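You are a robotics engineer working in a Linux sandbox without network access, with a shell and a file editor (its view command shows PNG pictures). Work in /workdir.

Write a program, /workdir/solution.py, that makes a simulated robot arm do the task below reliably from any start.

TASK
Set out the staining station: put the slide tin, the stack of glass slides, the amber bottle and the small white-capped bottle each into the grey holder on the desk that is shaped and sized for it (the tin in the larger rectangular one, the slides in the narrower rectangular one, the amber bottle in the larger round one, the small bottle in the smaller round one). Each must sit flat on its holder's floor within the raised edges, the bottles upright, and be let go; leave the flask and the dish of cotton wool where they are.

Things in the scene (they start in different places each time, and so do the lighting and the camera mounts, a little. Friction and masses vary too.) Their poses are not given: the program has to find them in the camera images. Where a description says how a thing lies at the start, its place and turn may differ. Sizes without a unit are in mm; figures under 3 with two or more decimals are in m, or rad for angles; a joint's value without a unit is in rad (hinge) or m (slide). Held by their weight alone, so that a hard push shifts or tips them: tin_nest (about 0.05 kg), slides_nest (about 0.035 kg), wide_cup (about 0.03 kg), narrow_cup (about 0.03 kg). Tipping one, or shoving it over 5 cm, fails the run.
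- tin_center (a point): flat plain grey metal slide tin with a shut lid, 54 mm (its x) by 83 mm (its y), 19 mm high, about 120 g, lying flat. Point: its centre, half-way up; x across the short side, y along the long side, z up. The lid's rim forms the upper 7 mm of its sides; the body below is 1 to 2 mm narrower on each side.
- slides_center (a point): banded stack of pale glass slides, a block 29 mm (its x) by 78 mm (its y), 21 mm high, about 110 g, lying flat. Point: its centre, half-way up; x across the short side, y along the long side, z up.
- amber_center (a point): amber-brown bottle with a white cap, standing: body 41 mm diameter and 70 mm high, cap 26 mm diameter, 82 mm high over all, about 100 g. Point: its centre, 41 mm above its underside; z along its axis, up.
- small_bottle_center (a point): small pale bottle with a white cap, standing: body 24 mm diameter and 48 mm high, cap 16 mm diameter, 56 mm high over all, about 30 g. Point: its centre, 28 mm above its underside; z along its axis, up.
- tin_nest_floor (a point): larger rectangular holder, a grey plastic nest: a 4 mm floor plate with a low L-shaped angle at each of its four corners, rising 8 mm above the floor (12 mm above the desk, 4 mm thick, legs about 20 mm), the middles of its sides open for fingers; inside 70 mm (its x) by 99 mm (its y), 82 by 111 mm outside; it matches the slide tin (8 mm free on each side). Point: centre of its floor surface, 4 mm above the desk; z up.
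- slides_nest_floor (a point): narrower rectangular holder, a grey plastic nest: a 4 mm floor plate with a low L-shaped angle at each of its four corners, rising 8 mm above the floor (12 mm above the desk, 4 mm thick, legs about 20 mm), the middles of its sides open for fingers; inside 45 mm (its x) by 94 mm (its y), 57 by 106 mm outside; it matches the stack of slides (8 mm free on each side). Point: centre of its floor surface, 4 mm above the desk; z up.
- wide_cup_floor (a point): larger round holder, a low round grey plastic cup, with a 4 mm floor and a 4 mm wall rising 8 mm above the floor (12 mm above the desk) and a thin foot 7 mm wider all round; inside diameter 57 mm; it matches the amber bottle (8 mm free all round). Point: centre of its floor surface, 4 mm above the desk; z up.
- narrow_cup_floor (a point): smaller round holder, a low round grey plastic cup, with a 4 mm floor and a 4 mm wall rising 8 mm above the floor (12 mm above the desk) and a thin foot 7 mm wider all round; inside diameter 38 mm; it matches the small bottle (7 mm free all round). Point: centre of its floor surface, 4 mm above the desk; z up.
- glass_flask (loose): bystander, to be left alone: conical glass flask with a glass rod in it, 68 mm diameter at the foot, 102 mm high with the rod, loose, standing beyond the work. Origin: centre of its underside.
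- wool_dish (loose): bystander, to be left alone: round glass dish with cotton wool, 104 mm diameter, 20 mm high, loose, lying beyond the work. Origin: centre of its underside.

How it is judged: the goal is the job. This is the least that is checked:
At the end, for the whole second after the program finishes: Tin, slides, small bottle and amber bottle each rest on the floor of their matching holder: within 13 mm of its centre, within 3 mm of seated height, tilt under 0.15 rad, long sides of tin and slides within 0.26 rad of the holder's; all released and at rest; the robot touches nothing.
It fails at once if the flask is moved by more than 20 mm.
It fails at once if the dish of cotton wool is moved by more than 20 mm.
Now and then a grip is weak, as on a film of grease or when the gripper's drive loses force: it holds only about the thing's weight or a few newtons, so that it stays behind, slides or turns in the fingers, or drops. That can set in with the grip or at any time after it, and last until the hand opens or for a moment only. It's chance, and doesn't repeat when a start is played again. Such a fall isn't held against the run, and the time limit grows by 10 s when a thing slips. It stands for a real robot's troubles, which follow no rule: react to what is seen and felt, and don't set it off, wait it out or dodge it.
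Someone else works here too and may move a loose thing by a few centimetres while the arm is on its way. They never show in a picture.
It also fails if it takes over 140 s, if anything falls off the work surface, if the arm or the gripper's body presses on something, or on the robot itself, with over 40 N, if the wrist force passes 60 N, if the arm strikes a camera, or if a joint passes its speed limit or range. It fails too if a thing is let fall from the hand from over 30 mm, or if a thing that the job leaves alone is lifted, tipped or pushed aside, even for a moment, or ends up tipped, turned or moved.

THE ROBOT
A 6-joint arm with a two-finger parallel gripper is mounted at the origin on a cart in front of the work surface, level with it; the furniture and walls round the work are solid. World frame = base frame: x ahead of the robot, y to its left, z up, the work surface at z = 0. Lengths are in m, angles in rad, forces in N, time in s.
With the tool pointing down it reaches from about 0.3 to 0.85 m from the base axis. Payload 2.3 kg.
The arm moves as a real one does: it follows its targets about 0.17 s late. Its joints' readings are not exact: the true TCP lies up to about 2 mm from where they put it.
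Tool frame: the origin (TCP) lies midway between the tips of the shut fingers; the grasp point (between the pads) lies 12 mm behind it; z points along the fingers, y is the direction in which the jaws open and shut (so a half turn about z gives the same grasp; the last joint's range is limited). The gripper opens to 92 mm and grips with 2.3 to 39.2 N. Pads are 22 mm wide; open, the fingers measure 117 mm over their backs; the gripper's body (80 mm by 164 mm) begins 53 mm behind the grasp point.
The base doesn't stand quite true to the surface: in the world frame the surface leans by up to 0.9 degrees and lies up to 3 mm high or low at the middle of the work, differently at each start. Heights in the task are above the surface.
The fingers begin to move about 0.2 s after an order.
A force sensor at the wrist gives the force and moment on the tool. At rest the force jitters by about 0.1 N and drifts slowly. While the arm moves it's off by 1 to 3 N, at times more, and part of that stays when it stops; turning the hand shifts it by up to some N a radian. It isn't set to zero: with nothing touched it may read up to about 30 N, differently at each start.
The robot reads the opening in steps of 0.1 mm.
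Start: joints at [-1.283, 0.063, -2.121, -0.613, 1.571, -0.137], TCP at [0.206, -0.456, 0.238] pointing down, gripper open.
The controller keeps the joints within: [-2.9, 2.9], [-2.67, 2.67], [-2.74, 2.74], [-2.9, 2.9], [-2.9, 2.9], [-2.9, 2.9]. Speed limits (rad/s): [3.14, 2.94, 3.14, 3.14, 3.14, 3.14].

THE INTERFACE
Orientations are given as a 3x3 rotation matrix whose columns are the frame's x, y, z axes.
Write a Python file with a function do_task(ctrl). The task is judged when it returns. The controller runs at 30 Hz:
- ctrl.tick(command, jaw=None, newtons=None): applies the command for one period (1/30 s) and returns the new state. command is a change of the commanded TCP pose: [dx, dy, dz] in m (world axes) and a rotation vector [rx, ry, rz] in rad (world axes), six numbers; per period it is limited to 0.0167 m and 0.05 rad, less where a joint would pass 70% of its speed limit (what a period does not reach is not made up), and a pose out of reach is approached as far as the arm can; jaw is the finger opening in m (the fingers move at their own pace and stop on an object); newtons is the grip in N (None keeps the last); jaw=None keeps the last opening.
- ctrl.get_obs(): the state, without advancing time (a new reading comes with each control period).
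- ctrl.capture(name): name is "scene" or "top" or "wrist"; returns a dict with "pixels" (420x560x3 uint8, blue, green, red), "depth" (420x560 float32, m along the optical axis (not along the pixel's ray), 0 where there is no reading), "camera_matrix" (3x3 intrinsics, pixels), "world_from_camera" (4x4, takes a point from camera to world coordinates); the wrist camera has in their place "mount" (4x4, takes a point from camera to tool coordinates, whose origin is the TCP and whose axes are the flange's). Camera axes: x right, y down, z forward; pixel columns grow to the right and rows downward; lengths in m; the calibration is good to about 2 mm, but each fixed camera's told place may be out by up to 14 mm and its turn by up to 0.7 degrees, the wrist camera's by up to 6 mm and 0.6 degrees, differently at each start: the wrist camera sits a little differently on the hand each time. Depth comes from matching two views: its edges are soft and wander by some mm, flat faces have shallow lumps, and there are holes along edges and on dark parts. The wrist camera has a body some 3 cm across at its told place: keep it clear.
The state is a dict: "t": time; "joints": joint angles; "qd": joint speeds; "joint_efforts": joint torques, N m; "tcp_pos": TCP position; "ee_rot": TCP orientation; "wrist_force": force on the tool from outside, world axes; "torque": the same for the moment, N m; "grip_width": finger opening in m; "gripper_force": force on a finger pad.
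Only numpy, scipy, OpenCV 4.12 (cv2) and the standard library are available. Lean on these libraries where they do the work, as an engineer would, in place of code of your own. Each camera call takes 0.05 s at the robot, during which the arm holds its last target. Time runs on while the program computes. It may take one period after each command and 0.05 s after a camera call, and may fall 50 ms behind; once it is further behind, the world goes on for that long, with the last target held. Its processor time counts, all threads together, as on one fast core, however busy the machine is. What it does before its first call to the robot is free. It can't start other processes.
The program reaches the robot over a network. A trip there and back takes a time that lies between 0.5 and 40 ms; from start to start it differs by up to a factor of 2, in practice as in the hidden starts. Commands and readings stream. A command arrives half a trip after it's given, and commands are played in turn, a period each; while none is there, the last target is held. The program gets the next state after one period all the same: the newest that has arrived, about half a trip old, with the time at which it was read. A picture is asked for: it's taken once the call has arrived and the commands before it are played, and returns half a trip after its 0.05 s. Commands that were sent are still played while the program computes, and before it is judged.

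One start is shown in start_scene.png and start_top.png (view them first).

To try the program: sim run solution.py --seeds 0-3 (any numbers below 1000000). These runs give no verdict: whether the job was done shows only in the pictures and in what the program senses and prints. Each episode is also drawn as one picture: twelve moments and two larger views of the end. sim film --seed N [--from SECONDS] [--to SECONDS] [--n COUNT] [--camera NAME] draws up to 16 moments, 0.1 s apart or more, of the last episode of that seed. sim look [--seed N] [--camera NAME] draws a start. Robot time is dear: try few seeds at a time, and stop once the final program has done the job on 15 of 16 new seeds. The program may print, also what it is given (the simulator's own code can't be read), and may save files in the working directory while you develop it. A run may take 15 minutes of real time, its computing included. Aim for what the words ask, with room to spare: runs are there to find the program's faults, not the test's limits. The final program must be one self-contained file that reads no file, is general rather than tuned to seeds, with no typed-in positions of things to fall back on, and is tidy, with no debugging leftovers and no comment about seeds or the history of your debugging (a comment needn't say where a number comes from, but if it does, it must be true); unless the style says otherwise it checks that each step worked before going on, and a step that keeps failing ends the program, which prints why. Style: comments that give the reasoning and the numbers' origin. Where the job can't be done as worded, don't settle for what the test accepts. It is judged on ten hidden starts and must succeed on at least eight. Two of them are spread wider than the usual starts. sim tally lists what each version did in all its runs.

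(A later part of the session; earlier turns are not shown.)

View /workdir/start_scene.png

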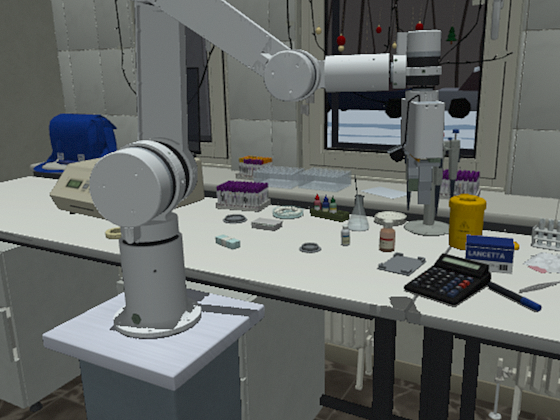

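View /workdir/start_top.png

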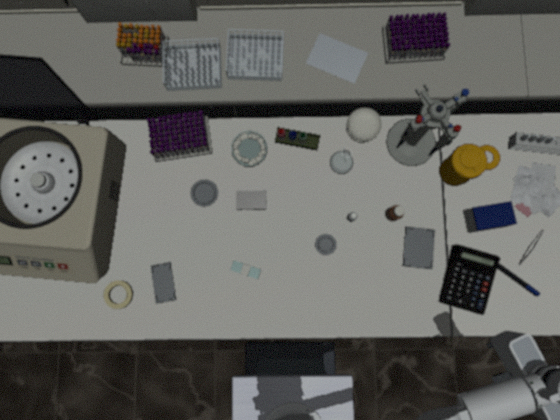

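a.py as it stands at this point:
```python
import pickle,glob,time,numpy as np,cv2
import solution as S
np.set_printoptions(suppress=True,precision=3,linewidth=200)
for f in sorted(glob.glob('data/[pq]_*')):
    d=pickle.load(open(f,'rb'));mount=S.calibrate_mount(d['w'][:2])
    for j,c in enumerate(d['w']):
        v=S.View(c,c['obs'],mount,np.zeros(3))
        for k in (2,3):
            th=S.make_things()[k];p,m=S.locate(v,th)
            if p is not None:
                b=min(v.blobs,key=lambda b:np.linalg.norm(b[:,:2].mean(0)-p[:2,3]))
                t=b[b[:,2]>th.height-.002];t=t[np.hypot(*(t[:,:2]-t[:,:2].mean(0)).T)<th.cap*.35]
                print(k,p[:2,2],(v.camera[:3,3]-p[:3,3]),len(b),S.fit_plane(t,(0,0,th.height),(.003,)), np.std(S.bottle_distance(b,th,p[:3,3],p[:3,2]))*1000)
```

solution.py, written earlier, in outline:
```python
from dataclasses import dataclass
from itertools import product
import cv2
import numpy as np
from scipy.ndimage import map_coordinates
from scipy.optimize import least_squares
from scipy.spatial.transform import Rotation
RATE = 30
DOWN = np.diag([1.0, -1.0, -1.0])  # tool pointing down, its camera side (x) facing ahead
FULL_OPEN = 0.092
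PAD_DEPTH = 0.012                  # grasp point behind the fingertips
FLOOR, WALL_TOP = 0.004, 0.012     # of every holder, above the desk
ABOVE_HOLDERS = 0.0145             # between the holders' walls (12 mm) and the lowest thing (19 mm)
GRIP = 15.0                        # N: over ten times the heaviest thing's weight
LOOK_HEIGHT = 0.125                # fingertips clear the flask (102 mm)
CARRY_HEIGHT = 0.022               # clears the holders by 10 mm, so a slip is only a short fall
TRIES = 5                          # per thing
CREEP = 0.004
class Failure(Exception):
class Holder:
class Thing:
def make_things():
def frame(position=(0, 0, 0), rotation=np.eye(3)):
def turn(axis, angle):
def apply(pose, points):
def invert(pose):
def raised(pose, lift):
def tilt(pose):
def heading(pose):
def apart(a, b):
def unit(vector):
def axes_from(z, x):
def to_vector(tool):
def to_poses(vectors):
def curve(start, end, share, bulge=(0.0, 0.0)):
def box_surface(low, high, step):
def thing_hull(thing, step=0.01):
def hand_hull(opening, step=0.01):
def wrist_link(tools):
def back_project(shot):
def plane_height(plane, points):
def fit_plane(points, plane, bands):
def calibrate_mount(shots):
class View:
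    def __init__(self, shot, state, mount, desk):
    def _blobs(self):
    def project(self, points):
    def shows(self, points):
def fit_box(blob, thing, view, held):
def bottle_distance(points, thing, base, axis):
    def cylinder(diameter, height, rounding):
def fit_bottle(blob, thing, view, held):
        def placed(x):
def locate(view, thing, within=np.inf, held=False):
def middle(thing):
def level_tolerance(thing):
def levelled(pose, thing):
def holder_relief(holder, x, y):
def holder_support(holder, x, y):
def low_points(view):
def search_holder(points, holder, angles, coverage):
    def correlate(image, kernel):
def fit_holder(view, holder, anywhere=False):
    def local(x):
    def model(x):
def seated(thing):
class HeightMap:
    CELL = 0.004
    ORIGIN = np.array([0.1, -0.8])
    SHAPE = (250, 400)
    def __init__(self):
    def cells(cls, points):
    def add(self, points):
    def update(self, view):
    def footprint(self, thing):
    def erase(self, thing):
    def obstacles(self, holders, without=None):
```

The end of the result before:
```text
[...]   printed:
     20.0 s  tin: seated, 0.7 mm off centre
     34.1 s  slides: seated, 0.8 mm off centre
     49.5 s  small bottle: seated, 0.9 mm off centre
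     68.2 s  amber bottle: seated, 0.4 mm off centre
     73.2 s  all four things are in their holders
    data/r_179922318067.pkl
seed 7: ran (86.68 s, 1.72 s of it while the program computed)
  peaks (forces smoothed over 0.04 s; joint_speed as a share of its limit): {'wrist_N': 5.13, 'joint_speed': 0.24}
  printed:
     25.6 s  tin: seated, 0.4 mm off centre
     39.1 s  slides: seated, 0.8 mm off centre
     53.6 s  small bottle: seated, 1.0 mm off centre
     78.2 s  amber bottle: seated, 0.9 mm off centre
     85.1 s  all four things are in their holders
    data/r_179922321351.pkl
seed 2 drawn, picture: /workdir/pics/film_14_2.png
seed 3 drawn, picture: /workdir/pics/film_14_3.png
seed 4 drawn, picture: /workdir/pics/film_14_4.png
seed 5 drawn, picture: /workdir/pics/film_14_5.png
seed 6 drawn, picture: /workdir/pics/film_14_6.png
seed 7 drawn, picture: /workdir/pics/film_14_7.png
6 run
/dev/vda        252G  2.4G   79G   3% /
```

```bash
cd /workdir; awk '/^seed 3: ran/,/^seed 6: ran/' o1.txt | cut -c1-130; cat > lg.py <<'E'
import pickle,sys,numpy as np
np.set_printoptions(suppress=True,precision=1,linewidth=200)
L=pickle.load(open(sys.argv[1],'rb'));a,b=map(float,sys.argv[2:4]);st=int(sys.argv[4])
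for c,j,o in L[::st]:
    if a<=o['t']<=b: print('%.2f'%o['t'],o['tcp_pos']*1000,'yaw %.2f'%np.arctan2(o['ee_rot'][1,0],o['ee_rot'][0,0]),'w %.1f g %.1f'%(o['grip_width']*1000,o['gripper_force']),o['wrist_force'],j if j is not None else '')
E
python3 lg.py data/r_179922313314.pkl 14 26 4;  python3 lg.py data/r_179922313314.pkl 44.5 49 3
```

```text
seed 3: ran (89.87 s, 1.96 s of it while the program computed)
  peaks (forces smoothed over 0.04 s; joint_speed as a share of its limit): {'wrist_N': 3.65, 'joint_speed': 0.48}; upsets: ['tin 
  printed:
     18.2 s     see slides True [413.  109.1   0.1] d=[-1.2 -2.9  0. ] tilt=0.00
     19.9 s     see slides True [414.7 110.1   0.1] d=[1.7 1.  0. ] tilt=0.00
     22.8 s     hand [-0.6 -0.2  1. ] w=28.5 base=[414.8 110.2  21.3] tilt=0.004
     25.9 s     hand [0.1 0.2 0. ] w=28.5 base=[556.3 -38.   21.6] tilt=0.012
     25.9 s     holder True [ 1.7 -1.5] 0.001
             creep True 2.2
     30.9 s     see slides True [557.2 -39.    4.1] d=[ 0.8 -1.6  0.1] tilt=0.00
     30.9 s     holder True [-0.8  0.3] 0.002
     30.9 s  slides: seated, 0.4 mm off centre
     32.9 s     see small bottle True [ 503.1 -229.8   -0.1] d=[ 1.2 -1.   0. ] tilt=0.00
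     34.5 s     see small bottle True [ 504.3 -230.    -0.2] d=[ 1.2 -0.2 -0.1] tilt=0.00
     37.8 s     hand [-0.1  0.1  0.8] w=22.9 base=[ 504.3 -230.9   21.8] tilt=0.014
     43.5 s     hand [-0.1 -0.   0.1] w=22.9 base=[663.2  88.8  24.1] tilt=0.014
     43.5 s     holder True [ 1.4 -0.3] -0.123
             creep True 2.8
     48.7 s     see small bottle True [663.5  89.7   3.8] d=[ 0.4  0.2 -0.2] tilt=0.00
     48.7 s     holder True [-0.3  0.2] 0.117
     48.7 s  small bottle: seated, 0.8 mm off centre
     50.9 s     see amber bottle True [447.4  -9.9  -0.5] d=[-0.6 -1.8 -0. ] tilt=0.00
     52.3 s     see amber bottle True [447.7  -9.8  -0.6] d=[ 0.3  0.1 -0.1] tilt=0.00
     55.9 s     hand [-1.  -0.1  1. ] w=39.4 base=[450.2 -10.   21.5] tilt=0.046
     60.1 s     hand [0.  0.1 0. ] w=39.4 base=[384.1 302.4  24.7] tilt=0.047
     60.1 s     holder True [ 0.7 -1.7] -0.027
             creep True 2.9
     65.4 s     see amber bottle True [382.  300.6   3.5] d=[-0.6 -1.6 -0.5] tilt=0.00
     65.4 s     holder True [-0.2 -0.4] 0.012
     65.4 s  amber bottle: seated, 1.1 mm off centre
     67.6 s     see tin True [620.5 243.2   0.3] d=[-11.6  21.    0. ] tilt=0.00
     69.3 s     see tin True [621.5 243.6   0.3] d=[1.  0.4 0. ] tilt=0.00
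     72.1 s     hand [-0.3 -0.3  1.4] w=52.8 base=[621.6 243.5  21.6] tilt=0.001
     78.9 s     hand [-0.   0.1  0. ] w=52.8 base=[ 627.4 -167.9   23.7] tilt=0.011
     78.9 s     holder True [ 1.8 -1.2] 0.001
             creep True 2.0
     83.8 s     see tin True [ 627.7 -168.9    4.3] d=[ 0.6 -1.7  0.3] tilt=0.00
     83.8 s     holder True [-0.6  0.3] -0.005
     83.8 s  tin: seated, 1.0 mm off centre
     88.3 s  all four things are in their holders
    data/r_179922310001.pkl
seed 4: ran (108.52 s, 1.77 s of it while the program computed)
  peaks (forces smoothed over 0.04 s; joint_speed as a share of its limit): {'wrist_N': 3.47, 'joint_speed': 0.26}
  printed:
     18.8 s     see tin True [ 548.2 -137.6    0.3] d=[ 1.8 -1.3  0. ] tilt=0.00
     20.3 s     see tin True [ 548.9 -138.2    0.4] d=[ 0.6 -0.6  0. ] tilt=0.00
     23.1 s     hand [ 0.1 -0.1  1. ] w=52.7 base=[ 548.9 -138.5   21.6] tilt=0.000
     25.1 s  tin: it slipped in the hand
     27.4 s     see tin True [ 557.3 -128.4    0.3] d=[  7.9   8.5 -21.3] tilt=0.00
     29.0 s     see tin True [ 557.7 -129.     0.4] d=[ 0.4 -0.6  0.1] tilt=0.00
     31.9 s     hand [ 0.1 -0.2  0.9] w=52.7 base=[ 557.9 -129.2   21.6] tilt=0.002
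     35.5 s     hand [-0.   0.1  0. ] w=52.7 base=[626.7 126.2  23.5] tilt=0.005
     35.5 s     holder True [ 2.1 -2.6] -0.004
             creep True 2.0
     40.4 s     see tin True [628.1 124.3   4.3] d=[ 1.5 -2.6  0.3] tilt=0.00
     40.4 s     holder True [-0.4  0.3] 0.002
     40.4 s  tin: seated, 0.4 mm off centre
     43.0 s     see slides True [364.2 350.4   0.2] d=[ 1.4 -0.7  0.2] tilt=0.00
     44.6 s     see slides True [365.  350.4   0.2] d=[ 0.9 -0.   0. ] tilt=0.00
     47.5 s     SLIP [0. 0. 0.] w=0.4
     49.0 s  slides: it slipped in the hand
     51.2 s     see slides True [364.2 350.6   0.1] d=[ -1.    0.7 -22.3] tilt=0.00
     52.8 s     see slides True [365.  350.6   0.2] d=[0.8 0.  0. ] tilt=0.00
     55.7 s     hand [ 0.2 -0.1  0.6] w=28.6 base=[364.9 350.1  21.7] tilt=0.006
     64.2 s     hand [-0.   0.1  0. ] w=28.6 base=[ 527.5 -307.9   22.4] tilt=0.004
     64.2 s     holder True [ 2.1 -0.5] 0.004
             creep True 2.2
     69.1 s     see slides True [ 528.9 -307.8    4.2] d=[ 1.5 -0.4  0.2] tilt=0.00
     69.1 s     holder True [-0.7  0.7] 0.001
     69.1 s  slides: seated, 0.6 mm off centre
     71.5 s     see small bottle True [686.3 -69.9   0. ] d=[ 0.9 -1.5  0.3] tilt=0.00
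     72.9 s     see small bottle True [686.8 -69.7   0. ] d=[0.5 0.1 0. ] tilt=0.00
     76.1 s     hand [-0.2  0.1  0.7] w=22.8 base=[687.4 -70.9  22.1] tilt=0.033
     81.2 s     hand [ 0.  -0.1 -0. ] w=22.8 base=[ 412.  -278.8   23.7] tilt=0.028
     81.2 s     holder True [2.3 0.1] 0.078
             creep True 2.5
     86.3 s     see small bottle True [ 413.9 -277.3    4. ] d=[2.2 0.8 0. ] tilt=0.00
     86.3 s     holder True [-0.   0.6] -0.079
     86.3 s  small bottle: seated, 0.1 mm off centre
     89.9 s     see amber bottle True [594.6 248.7  -0.1] d=[ 1.2 -0.6  0.1] tilt=0.00
     91.3 s     see amber bottle True [594.9 248.6  -0.2] d=[ 0.3 -0.1 -0.1] tilt=0.00
     94.8 s     hand [-0.5  0.2  0.6] w=39.6 base=[596.4 247.4  22.2] tilt=0.031
     97.2 s     hand [-0.  0. -0.] w=39.6 base=[433.8 212.4  24.2] tilt=0.035
     97.2 s     holder True [ 1.4 -1.6] -0.041
             creep True 2.6
    102.3 s     see amber bottle True [433.8 212.1   3.7] d=[ 1.2 -1.5 -0.3] tilt=0.00
    102.3 s     holder True [-0.6  0.2] 0.024
    102.3 s  amber bottle: seated, 0.5 mm off centre
    107.0 s  all four things are in their holders
    data/r_179922313314.pkl
seed 5: ran (97.67 s, 1.78 s of it while the program computed)
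  peaks (forces smoothed over 0.04 s; joint_speed as a share of its limit): {'wrist_N': 3.54, 'joint_speed': 0.26}
  printed:
     19.6 s     see tin True [ 509.3 -276.3    0.3] d=[1.2 0.4 0. ] tilt=0.00
     21.3 s     see tin True [ 510.2 -276.4    0.3] d=[ 0.9 -0.1  0. ] tilt=0.00
     24.1 s     hand [-0.2  0.   0.8] w=52.8 base=[ 510.5 -277.    21.7] tilt=0.001
     31.4 s     hand [ 0.1  0.  -0. ] w=52.8 base=[511.8 142.5  23.9] tilt=0.005
     31.4 s     holder True [1.  0.8] 0.001
             creep True 2.2
     36.4 s     see tin True [511.9 142.9   4.3] d=[ 0.2 -0.1  0.3] tilt=0.00
     36.4 s     holder True [-0.2 -0.8] 0.003
     36.4 s  tin: seated, 0.6 mm off centre
     38.4 s     see slides True [435.3 -69.6   0.1] d=[-1.9 -1.4  0.1] tilt=0.00
     40.0 s     see slides True [436.2 -69.4   0.1] d=[0.9 0.1 0. ] tilt=0.00
     42.9 s     hand [0.4 0.2 0.9] w=28.5 base=[435.7 -69.8  21.5] tilt=0.008
     49.0 s     hand [-0.  -0.1  0.1] w=28.5 base=[619.2 287.1  21.9] tilt=0.012
     49.0 s     holder True [-0.1  1.7] -0.009
             creep True 2.3
     53.9 s     see slides True [618.4 288.4   4.1] d=[-0.6  0.9  0.1] tilt=0.00
     53.9 s     holder True [-0.4 -0.9] 0.001
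     53.9 s  slides: seated, 0.1 mm off centre
     58.1 s     see small bottle True [ 573.6 -333.1   -0.3] d=[ 2.  -0.1  0.3] tilt=0.00
     59.5 s     see small bottle True [ 574.1 -331.9   -0.2] d=[0.5 1.3 0.1] tilt=0.00
     62.8 s     hand [-0.1 -0.1  0.8] w=22.7 base=[ 575.2 -332.6   22.1] tilt=0.041
     71.2 s     hand [ 0.1  0.1 -0. ] w=22.7 base=[399.3 314.9  24.3] tilt=0.033
     71.2 s     holder True [-0.  -0.3] -0.155
             creep True 2.8
     76.4 s     see small bottle True [398.6 313.1   3.7] d=[-0.  -2.1 -0.3] tilt=0.00
     76.4 s     holder True [ 0.2 -0.6] 0.157
     76.4 s  small bottle: seated, 1.2 mm off centre
     79.1 s     see amber bottle True [679.   43.6  -0.5] d=[ 2.5  1.5 -0. ] tilt=0.00
     80.5 s     see amber bottle True [679.5  44.2  -0.5] d=[0.4 0.5 0. ] tilt=0.00
     84.0 s     hand [ 0.2 -0.2  1.1] w=39.5 base=[678.3  44.8  22.1] tilt=0.045
     86.3 s     hand [ 0.   0.1 -0. ] w=39.5 base=[555.4 -51.7  23.4] tilt=0.045
     86.3 s     holder True [-1.  -0.1] -0.002
             creep True 3.1
     91.5 s     see amber bottle True [555.4 -53.    3.5] d=[-1.1 -1.1 -0.5] tilt=0.00
     91.5 s     holder True [-0.1 -0.3] -0.014
     91.5 s  amber bottle: seated, 0.6 mm off centre
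     96.1 s  all four things are in their holders
    data/r_179922311858.pkl
seed 6: ran (74.71 s, 1.51 s of it while the program computed)
14.06 [400.6 -63.9 286.9] yaw -0.00 w 91.8 g 0.0 [-7.9 -0.7 -4.6] 
14.19 [400.6 -23.  286.9] yaw -0.00 w 91.8 g 0.0 [-8.5 -2.6 -3. ] 
14.32 [400.2  18.8 286.6] yaw 0.00 w 91.8 g 0.0 [-9.4 -2.8 -5. ] 
14.46 [398.8  59.8 285.4] yaw 0.00 w 91.8 g 0.0 [-9.2 -5.  -1.4] 
14.59 [398.8  98.9 285.5] yaw 0.00 w 91.8 g 0.0 [-9.8 -3.1 -2.5] 
14.72 [398.6 134.9 285.3] yaw 0.00 w 91.8 g 0.0 [-9.2 -1.6 -5.1] 
14.86 [398.3 166.8 285.1] yaw 0.00 w 91.8 g 0.0 [-8.1 -3.2 -4.7] 
14.99 [398.2 193.8 285. ] yaw 0.00 w 91.8 g 0.0 [-9.4 -2.2 -4. ] 
15.12 [398.1 215.2 284.9] yaw 0.00 w 91.8 g 0.0 [-8.2 -1.2 -4.5] 
15.26 [398.7 230.9 285.3] yaw 0.00 w 91.8 g 0.0 [-8.1 -2.8 -2.7] 
15.39 [399.5 241.  285.7] yaw 0.00 w 91.8 g 0.0 [-7.8 -3.  -3.5] 
15.53 [399.8 246.4 285.8] yaw 0.00 w 91.8 g 0.0 [-8.9 -2.8 -3.8] 
15.66 [400.  248.5 285.9] yaw -0.00 w 91.8 g 0.0 [-8.8 -2.7 -3.9] 
15.79 [400.1 249.1 286.1] yaw -0.00 w 91.8 g 0.0 [-8.9 -2.6 -3.6] 
15.93 [400.1 249.3 286.1] yaw -0.00 w 91.8 g 0.0 [-8.7 -2.7 -3.6] 
16.19 [400.1 249.5 285.9] yaw -0.00 w 91.8 g 0.0 [-8.9 -2.6 -3.7] 
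16.32 [400.3 249.5 286.1] yaw -0.00 w 91.8 g 0.0 [-8.9 -2.6 -3.9] 
16.46 [401.6 247.8 286. ] yaw -0.00 w 91.8 g 0.0 [-9.  -2.4 -3.5] 
16.59 [403.5 240.5 282. ] yaw -0.02 w 91.8 g 0.0 [-8.3 -4.8 -4.4] 
16.73 [407.4 227.6 275.9] yaw -0.05 w 91.8 g 0.0 [-9.  -2.4 -5. ] 
16.86 [413.5 208.8 268.3] yaw -0.09 w 91.8 g 0.0 [-8.7 -1.  -3.3] 
16.99 [421.4 184.4 257.5] yaw -0.15 w 91.8 g 0.0 [-9.  -2.3 -3. ] 
17.12 [430.9 154.7 244. ] yaw -0.22 w 91.8 g 0.0 [-11.3  -3.1  -3.5] 
17.26 [441.6 121.1 228.9] yaw -0.29 w 91.8 g 0.0 [-9.3 -3.4 -3.2] 
17.39 [453.   85.2 212.6] yaw -0.37 w 91.8 g 0.0 [-9.8 -3.3 -2.4] 
17.52 [464.4  48.7 195.9] yaw -0.46 w 91.8 g 0.0 [-11.6  -0.5  -3.5] 
17.66 [474.6  13.5 179. ] yaw -0.54 w 91.8 g 0.0 [-8.7 -3.8 -4. ] 
17.79 [484.  -18.7 163.7] yaw -0.61 w 91.8 g 0.0 [-9.9 -1.8 -2.5] 
17.93 [492.8 -46.5 151.1] yaw -0.67 w 91.8 g 0.0 [-11.4  -0.4  -4. ] 
18.06 [499.6 -68.8 141. ] yaw -0.72 w 91.8 g 0.0 [-10.7  -2.6  -2.8] 
18.19 [505.  -84.7 134.1] yaw -0.76 w 91.8 g 0.0 [-11.4  -2.4  -4.3] 
18.32 [509.  -94.4 130.6] yaw -0.78 w 91.8 g 0.0 [-11.5  -2.4  -4.5] 
18.46 [510.8 -98.9 129. ] yaw -0.79 w 91.8 g 0.0 [-12.   -1.8  -3.4] 
18.59 [ 511.4 -100.3  128.6] yaw -0.79 w 91.8 g 0.0 [-11.8  -1.9  -3.9] 
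18.73 [ 511.6 -100.6  128.5] yaw -0.80 w 91.8 g 0.0 [-11.4  -1.9  -3.7] 
18.93 [ 511.6 -100.9  128.2] yaw -0.80 w 91.8 g 0.0 [-11.6  -1.8  -3.6] 
19.07 [ 511.6 -101.   128.1] yaw -0.80 w 91.8 g 0.0 [-11.6  -1.7  -3.6] 
19.20 [ 512.6 -101.8  127. ] yaw -0.80 w 83.3 g 0.0 [-11.6  -2.   -3.5] 
19.33 [ 515.8 -104.8  120.9] yaw -0.80 w 80.2 g 0.0 [-11.4  -2.7  -2.4] 
19.47 [ 521.4 -110.6  107.3] yaw -0.79 w 80.0 g 0.0 [-12.2  -1.8  -4.3] 
19.60 [ 528.8 -118.3   88.9] yaw -0.79 w 80.0 g 0.0 [-12.1  -3.1  -2.7] 
19.73 [ 536.3 -126.2   69.6] yaw -0.79 w 80.0 g 0.0 [-12.6  -2.8  -4.7] 
19.87 [ 542.3 -132.7   54. ] yaw -0.79 w 80.0 g 0.0 [-11.   -2.6  -3.7] 
20.00 [ 546.  -136.4   45.7] yaw -0.79 w 80.0 g 0.0 [-10.8  -2.3  -3.6] 
20.13 [ 547.8 -137.7   44.9] yaw -0.79 w 80.0 g 0.0 [-11.3  -1.6  -3.7] 
20.27 [ 548.4 -138.    45.5] yaw -0.79 w 80.0 g 0.0 [-11.2  -1.8  -3.7] 
20.48 [ 548.6 -138.    45.3] yaw -0.79 w 80.0 g 0.0 [-11.5  -2.1  -3.4] 
20.62 [ 548.6 -138.3   44.8] yaw -0.79 w 80.0 g 0.0 [-11.3  -1.9  -3.6] 
20.75 [ 549.2 -138.7   44.7] yaw -0.79 w 80.0 g 0.0 [-11.5  -1.9  -3.6] 
20.88 [ 549.5 -138.9   42.1] yaw -0.79 w 80.0 g 0.0 [-11.7  -1.8  -3.4] 
21.02 [ 549.4 -138.8   33.4] yaw -0.78 w 80.0 g 0.0 [-11.9  -2.1  -3.2] 
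21.15 [ 548.5 -138.5   20.8] yaw -0.78 w 80.0 g 0.0 [-11.7  -1.8  -2.9] 
21.28 [ 548.  -138.3   11.7] yaw -0.78 w 80.0 g 0.0 [-11.3  -1.5  -3.9] 
21.42 [ 548.5 -138.5    9.8] yaw -0.78 w 80.0 g 0.0 [-11.3  -1.7  -3.8] 
21.55 [ 549.1 -138.7   10.4] yaw -0.78 w 80.0 g 0.0 [-11.6  -1.7  -3.6] 
21.68 [ 549.2 -138.8   10.5] yaw -0.78 w 80.0 g 0.0 [-11.5  -1.6  -3.5] 
21.82 [ 549.3 -138.8   10.5] yaw -0.78 w 77.9 g 0.0 [-11.5  -1.7  -3.6] 
21.95 [ 549.2 -138.7   10.5] yaw -0.78 w 62.6 g 0.0 [-11.7  -1.7  -3.4] 
22.08 [ 549.2 -138.7   10.3] yaw -0.78 w 52.7 g 15.0 [-12.2  -1.4  -1.8] 
22.22 [ 549.2 -138.7   10.3] yaw -0.78 w 52.7 g 15.0 [-12.3  -1.3  -1. ] 
22.35 [ 549.2 -138.7   10.3] yaw -0.78 w 52.7 g 15.0 [-12.4  -1.3  -0.5] 
22.48 [ 548.8 -138.6   11.1] yaw -0.78 w 52.7 g 15.0 [-11.5  -1.1  -5.2] 
22.62 [ 549.2 -138.7   18.9] yaw -0.78 w 52.7 g 15.0 [-10.7  -1.1  -5.1] 
22.75 [ 550.1 -139.1   29.1] yaw -0.78 w 52.7 g 15.0 [-12.3  -1.4  -3.7] 
22.88 [ 550.1 -139.1   32.6] yaw -0.78 w 52.7 g 15.0 [-11.2  -2.3  -4.5] 
23.02 [ 549.2 -138.7   31.8] yaw -0.78 w 52.7 g 15.0 [-11.5  -1.6  -4.8] 
23.15 [ 549.  -138.7   31.5] yaw -0.78 w 52.7 g 15.0 [-11.4  -2.   -4.7] 
23.37 [ 549.  -138.6   31.5] yaw -0.78 w 52.7 g 15.0 [-11.5  -2.   -4.8] 
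23.50 [ 549.  -138.7   31.5] yaw -0.78 w 34.5 g 0.0 [-11.6  -2.   -3.7] 
23.63 [ 549.1 -138.3   31.5] yaw -0.78 w 4.4 g 0.0 [-11.4  -2.   -4.1] 
23.77 [ 549.3 -137.5   31.5] yaw -0.78 w 0.4 g 0.0 [-11.4  -2.   -3.7] 
23.90 [ 549.4 -137.1   31.5] yaw -0.78 w 0.4 g 0.0 [-11.3  -2.   -3.9] 
24.12 [ 549.4 -136.9   31.4] yaw -0.78 w 0.4 g 0.0 [-11.5  -2.   -3.7] 
24.25 [ 549.4 -136.8   31.4] yaw -0.78 w 2.6 g 0.0 [-11.5  -2.   -3.8] 
24.38 [ 549.4 -136.8   31.4] yaw -0.78 w 17.9 g 0.0 [-11.6  -1.9  -3.6] 
24.52 [ 549.4 -136.8   31.4] yaw -0.78 w 35.2 g 0.0 [-11.5  -1.8  -3.8] 
24.65 [ 549.4 -136.8   31.4] yaw -0.78 w 52.6 g 0.0 [-11.5  -1.9  -3.7] 
24.78 [ 549.4 -136.8   31.4] yaw -0.78 w 70.1 g 0.0 [-11.6  -2.1  -3.8] 
24.92 [ 549.4 -136.8   31.4] yaw -0.78 w 79.3 g 0.0 [-11.6  -1.9  -3.8] 
25.05 [ 549.4 -136.8   31.4] yaw -0.78 w 80.0 g 0.0 [-11.5  -1.9  -3.8] 
25.18 [ 549.4 -136.8   31.4] yaw -0.78 w 80.0 g 0.0 [-11.6  -2.   -3.7] 
25.32 [ 549.3 -136.7   31.4] yaw -0.78 w 80.0 g 0.0 [-11.6  -1.9  -4.1] 
25.45 [ 549.1 -136.7   33.6] yaw -0.78 w 80.0 g 0.0 [-11.7  -1.3  -4.8] 
25.58 [ 549.5 -136.8   43.5] yaw -0.78 w 80.0 g 0.0 [-10.9  -2.3  -4.4] 
25.72 [ 549.7 -136.9   61.2] yaw -0.78 w 80.0 g 0.0 [-11.3  -1.8  -4.3] 
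25.85 [ 549.1 -136.7   82.3] yaw -0.78 w 80.0 g 0.0 [-11.6  -3.8  -5.2] 
25.98 [ 549.6 -136.9  104. ] yaw -0.78 w 80.0 g 0.0 [-11.6  -1.6  -2.6] 
44.53 [364.2 350.2  46.8] yaw -0.14 w 55.0 g 0.0 [-9.3 -2.7 -3.8] 
44.71 [364.4 350.2  46.5] yaw -0.14 w 55.0 g 0.0 [-9.2 -2.4 -3.9] 
44.81 [364.3 350.   46.2] yaw -0.14 w 55.0 g 0.0 [-9.1 -2.2 -4. ] 
44.91 [364.7 350.   46.1] yaw -0.13 w 55.0 g 0.0 [-9.4 -2.3 -3.7] 
45.01 [365.2 350.1  46.1] yaw -0.12 w 55.0 g 0.0 [-9.6 -2.4 -3.8] 
45.11 [365.3 350.   45.6] yaw -0.12 w 55.0 g 0.0 [-9.1 -2.4 -3.9] 
45.21 [365.6 350.3  43.6] yaw -0.11 w 55.0 g 0.0 [-9.5 -2.3 -3.1] 
45.31 [365.7 350.3  38.1] yaw -0.11 w 55.0 g 0.0 [-8.9 -2.2 -2.7] 
45.41 [365.3 350.   29.4] yaw -0.11 w 55.0 g 0.0 [-8.7 -2.3 -3.5] 
45.51 [364.6 349.6  20.1] yaw -0.11 w 55.0 g 0.0 [-8.5 -2.4 -4.4] 
45.61 [364.3 349.3  13.2] yaw -0.11 w 55.0 g 0.0 [-9.4 -2.5 -4. ] 
45.71 [364.4 349.4  10.2] yaw -0.11 w 55.0 g 0.0 [-9.4 -2.3 -3.9] 
45.81 [365.  349.8  10.4] yaw -0.11 w 55.0 g 0.0 [-9.  -3.  -3.2] 
45.91 [365.3 350.1  10.7] yaw -0.11 w 55.0 g 0.0 [-9.1 -2.6 -3.6] 
46.01 [365.4 350.1  10.8] yaw -0.11 w 55.0 g 0.0 [-9.2 -2.6 -3.8] 
46.11 [365.5 350.2  10.9] yaw -0.11 w 55.0 g 0.0 [-9.2 -2.6 -3.7] 
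46.21 [365.4 350.1  10.7] yaw -0.11 w 49.7 g 0.0 [-9.3 -2.6 -3.6] 
46.31 [365.3 350.   10.5] yaw -0.11 w 37.6 g 0.0 [-9.3 -2.7 -3.6] 
46.41 [365.2 350.   10.3] yaw -0.11 w 28.6 g 14.9 [-9.6 -2.8 -2.5] 
46.51 [365.3 350.   10.3] yaw -0.11 w 28.6 g 14.9 [-9.6 -2.5 -2.7] 
46.61 [365.3 350.   10.3] yaw -0.11 w 28.6 g 3.8 [-9.1 -2.6 -3.3] 
46.71 [365.2 350.   10.3] yaw -0.11 w 28.6 g 3.0 [-9.1 -2.5 -3.5] 
46.81 [365.2 349.9  10.8] yaw -0.11 w 28.6 g 2.9 [-8.9 -2.  -4.5] 
46.91 [365.4 350.   14.7] yaw -0.11 w 28.6 g 2.9 [-9.2 -1.8 -5.1] 
47.01 [365.8 350.3  22.3] yaw -0.11 w 28.1 g 2.6 [-8.4 -3.1 -4.1] 
47.11 [366.3 350.7  29.7] yaw -0.11 w 5.5 g 0.0 [-9.8 -2.2 -3.5] 
47.21 [366.4 350.8  33. ] yaw -0.11 w 0.6 g 0.0 [-9.2 -2.7 -3.4] 
47.31 [365.8 350.3  32.5] yaw -0.11 w 0.4 g 0.0 [-9.5 -2.4 -3.7] 
47.41 [365.3 350.   32. ] yaw -0.11 w 0.4 g 0.0 [-9.3 -2.7 -3.9] 
47.51 [365.2 349.9  31.8] yaw -0.11 w 0.4 g 0.0 [-9.2 -2.7 -4. ] 
47.68 [365.2 349.9  31.8] yaw -0.11 w 0.4 g 0.0 [-9.2 -2.6 -3.8] 
47.78 [365.1 349.9  31.8] yaw -0.11 w 0.4 g 0.0 [-9.1 -2.7 -3.8] 
47.88 [365.1 349.9  31.8] yaw -0.11 w 0.4 g 0.0 [-9.1 -2.5 -3.8] 
48.06 [365.1 349.9  31.8] yaw -0.11 w 0.4 g 0.0 [-9.1 -2.5 -3.6] 0.055
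48.16 [365.1 349.9  31.8] yaw -0.11 w 0.4 g 0.0 [-9.1 -2.6 -3.8] 
48.26 [365.1 349.9  31.8] yaw -0.11 w 0.6 g 0.0 [-9.  -2.7 -3.9] 
48.36 [365.1 349.8  31.7] yaw -0.11 w 9.6 g 0.0 [-9.  -2.5 -3.8] 
48.46 [365.  349.8  31.7] yaw -0.11 w 22.2 g 0.0 [-9.  -2.6 -3.9] 
48.56 [365.  349.8  31.7] yaw -0.11 w 35.2 g 0.0 [-9.  -2.6 -3.8] 
48.66 [365.  349.8  31.7] yaw -0.11 w 48.3 g 0.0 [-9.  -2.6 -4. ] 
48.76 [365.1 349.8  31.9] yaw -0.11 w 54.2 g 0.0 [-9.  -2.6 -3.8] 
48.86 [365.1 349.9  31.9] yaw -0.11 w 54.9 g 0.0 [-8.9 -2.6 -3.8] 
48.96 [365.1 349.9  31.9] yaw -0.11 w 55.0 g 0.0 [-9.  -2.6 -3.9]
```

```bash
cd /workdir; cat > rp.py <<'E'
import pickle,glob,numpy as np,cv2
import solution as S
def load(n):
    sh=[]
    for f in sorted(glob.glob(n+'.*')): sh+=pickle.load(open(f,'rb'))
    for c in sh: c['depth']=c['depth'].astype('float32')/20000
    return sh
def hmap(h,s=4):
    im=cv2.applyColorMap(np.clip(h/.12*255,0,255).astype('uint8'),cv2.COLORMAP_TURBO)[40:200,70:330][::-1,::-1]
    return cv2.resize(im,None,fx=s,fy=s,interpolation=cv2.INTER_NEAREST)
def dv(c,lo=.05,hi=.3): return cv2.applyColorMap(np.clip((c['depth']-lo)/(hi-lo)*255,0,255).astype('uint8'),cv2.COLORMAP_TURBO)
E
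cat > a.py <<'E'
from rp import *
ims=[]
for n in ('data/r_179922310001.pkl','data/r_179922313314.pkl'):
    sh=load(n);mount=S.calibrate_mount(sh[:2]);m=S.HeightMap()
    d,p=S.back_project(sh[2]);p=S.apply(sh[2]['world_from_camera'],p[d>0]);m.add(p[(p[:,2]>.11)&(p[:,0]>.33)])
    row=[]
    for i,c in enumerate(sh[3:9]):
        v=S.View(c,c['obs'],mount,np.zeros(3));m.update(v)
        print(i,[(t.name,round(S.locate(v,t)[1],2),round(S.fit_holder(v,t.holder,True)[1],2)) for t in S.make_things()])
        if i in(1,5):row.append(hmap(m.height))
    ims.append(np.hstack(row))
    r,c=m.cells(np.array([.73,-.07]));print((m.height[r-14:r+14,c-14:c+14]*1000).astype(int).max())
cv2.imwrite('f.png',np.vstack(ims))
E
python3 a.py
```

View /workdir/f.png

```text
0 [('tin', 1.0, np.float64(0.33)), ('slides', 0.23, np.float64(0.32)), ('small bottle', np.float64(0.12), np.float64(0.7)), ('amber bottle', np.float64(0.25), np.float64(3.87))]
1 [('tin', np.float64(0.43), np.float64(0.41)), ('slides', 0.13, np.float64(0.45)), ('small bottle', 1.0, np.float64(0.39)), ('amber bottle', np.float64(0.18), np.float64(3.35))]
2 [('tin', np.float64(0.46), np.float64(0.45)), ('slides', 0.18, np.float64(0.5)), ('small bottle', np.float64(0.14), np.float64(0.25)), ('amber bottle', np.float64(0.25), np.float64(3.76))]
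3 [('tin', 1.0, np.float64(0.33)), ('slides', 1.0, np.float64(0.35)), ('small bottle', np.float64(0.08), np.float64(0.56)), ('amber bottle', np.float64(0.14), np.float64(1.35))]
4 [('tin', 1.0, np.float64(6.14)), ('slides', 1.0, np.float64(0.48)), ('small bottle', np.float64(0.07), np.float64(4.01)), ('amber bottle', np.float64(0.18), np.float64(4.29))]
5 [('tin', 1.0, np.float64(5.71)), ('slides', np.float64(0.16), np.float64(0.63)), ('small bottle', 1.0, np.float64(4.27)), ('amber bottle', np.float64(0.23), np.float64(0.35))]
162
0 [('tin', np.float64(0.39), np.float64(0.46)), ('slides', 1.0, np.float64(0.32)), ('small bottle', np.float64(0.15), np.float64(0.42)), ('amber bottle', 1.0, np.float64(0.81))]
1 [('tin', np.float64(0.54), np.float64(0.29)), ('slides', 1.0, np.float64(2.5)), ('small bottle', np.float64(0.1), np.float64(4.37)), ('amber bottle', np.float64(0.2), np.float64(0.37))]
2 [('tin', np.float64(0.45), np.float64(0.27)), ('slides', 1.0, np.float64(2.74)), ('small bottle', np.float64(0.11), np.float64(3.69)), ('amber bottle', np.float64(0.12), np.float64(0.47))]
3 [('tin', np.float64(0.38), np.float64(0.36)), ('slides', 1.0, np.float64(0.46)), ('small bottle', np.float64(0.1), np.float64(3.54)), ('amber bottle', 1.0, np.float64(1.06))]
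4 [('tin', np.float64(0.23), np.float64(5.53)), ('slides', 1.0, np.float64(0.3)), ('small bottle', 1.0, np.float64(0.3)), ('amber bottle', 1.0, np.float64(4.28))]
5 [('tin', 1.0, np.float64(5.6)), ('slides', np.float64(0.27), np.float64(4.69)), ('small bottle', 1.0, np.float64(4.08)), ('amber bottle', 1.0, np.float64(0.34))]
57
```

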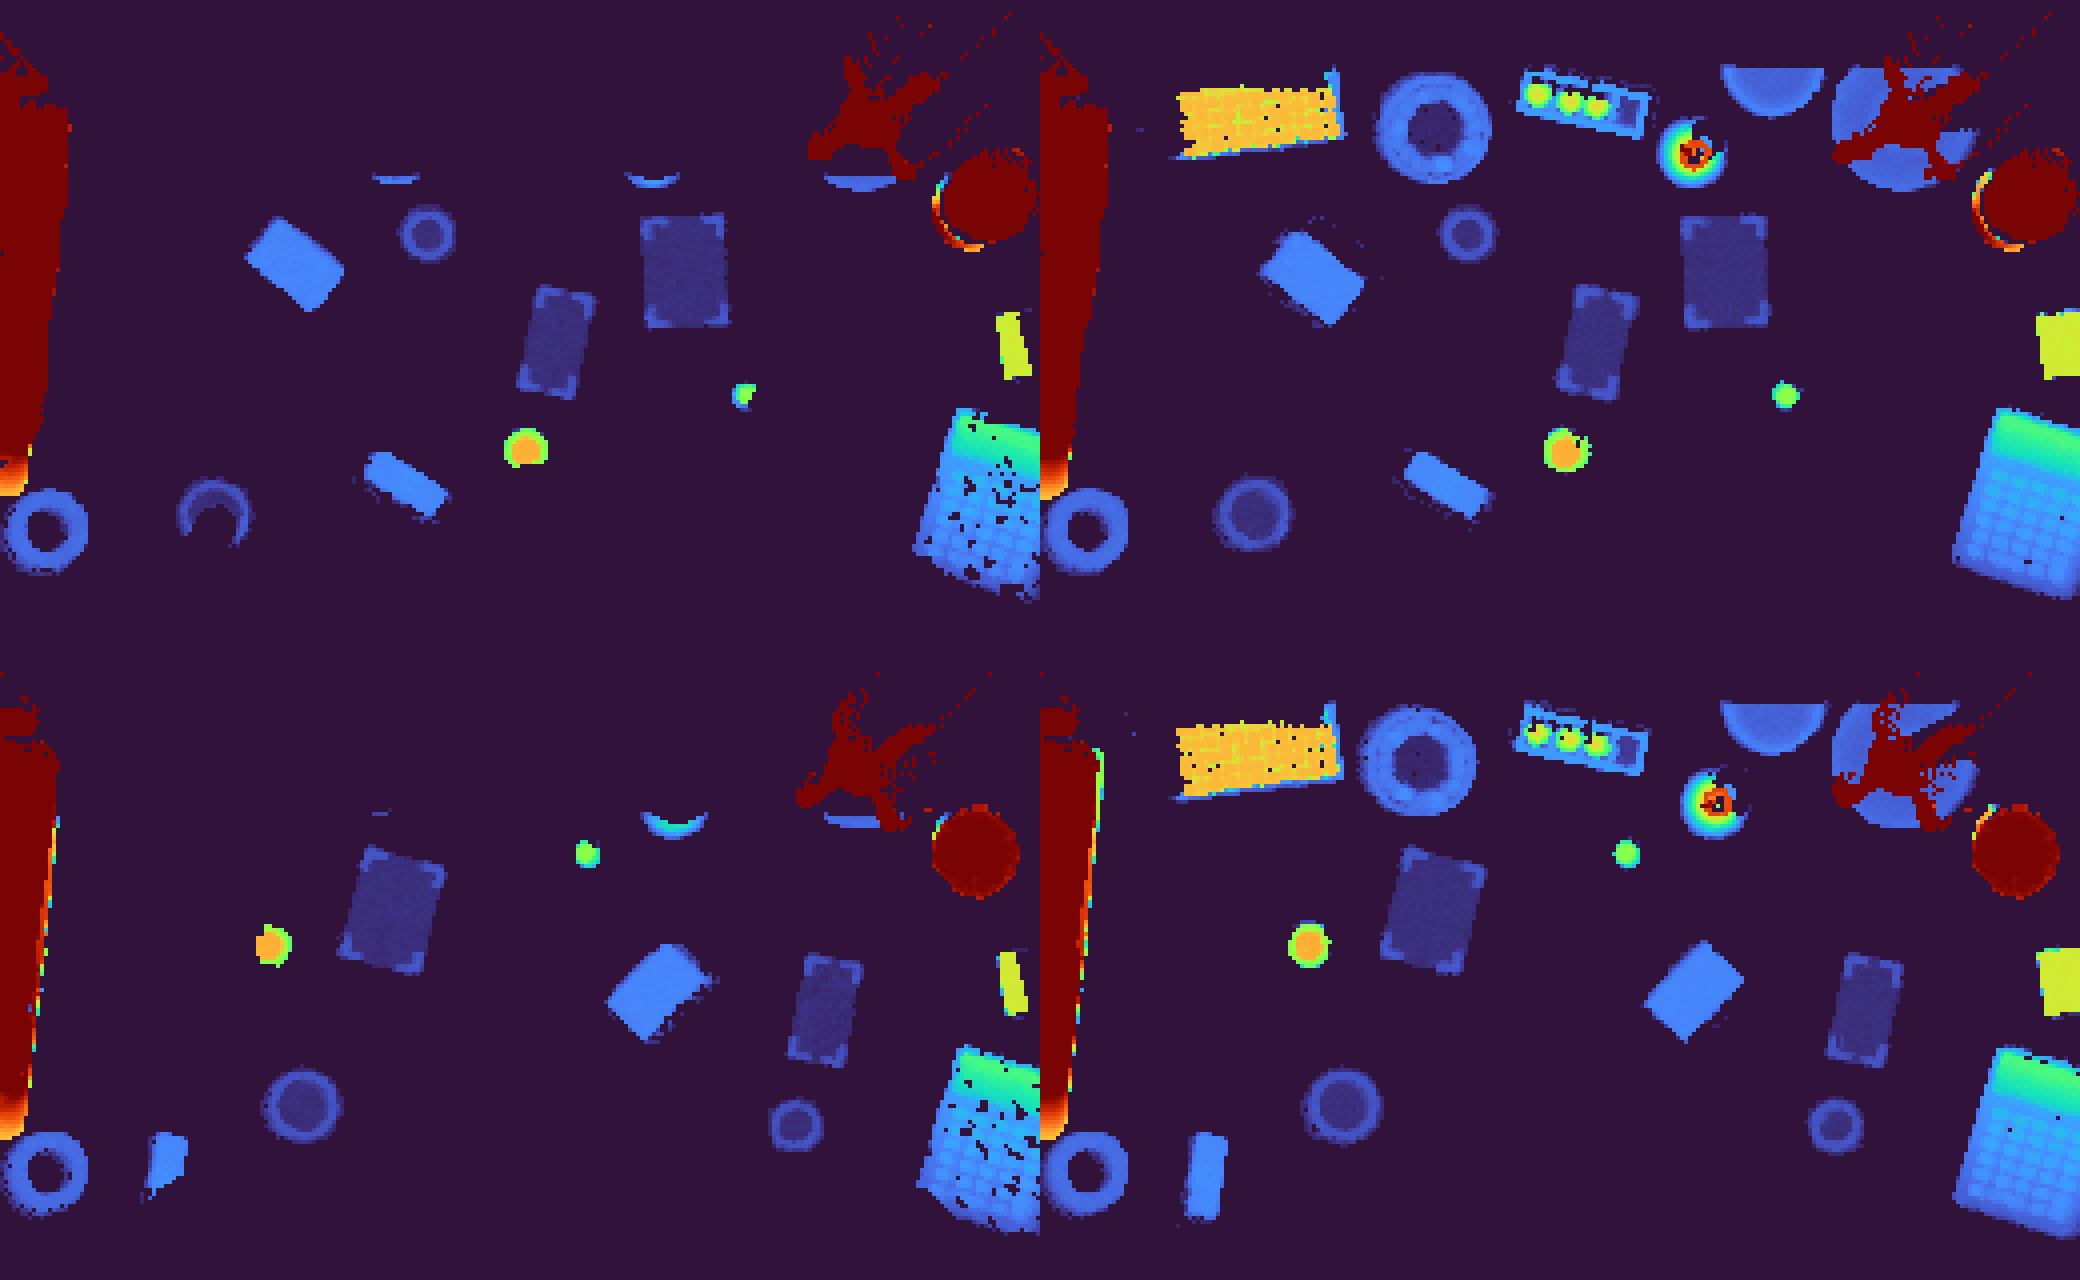

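```bash
cd /workdir; cat > a.py <<'E'
from rp import *
im=np.full((720,1600,3),255,'uint8')
for k,n in enumerate(('data/r_179922310001.pkl','data/r_179922313314.pkl')):
    sh=load(n);mount=S.calibrate_mount(sh[:2])
    for i,c in enumerate(sh[5:7]):
        v=S.View(c,c['obs'],mount,np.zeros(3));p=v.points;p=p[np.hypot(p[:,0]-.755,p[:,1]+.145)<.05]
        for a,o in((0,.755),(1,-.145)):
            im[np.clip(700-(p[:,2]*4000).astype(int),0,719),((p[:,a]-o)*4000+200+400*a+800*k).astype(int)]=(255*i,0,0)
im[20::40,::4]=(0,0,255)
cv2.imwrite('f.png',im)
E
python3 a.py
```

View /workdir/f.png

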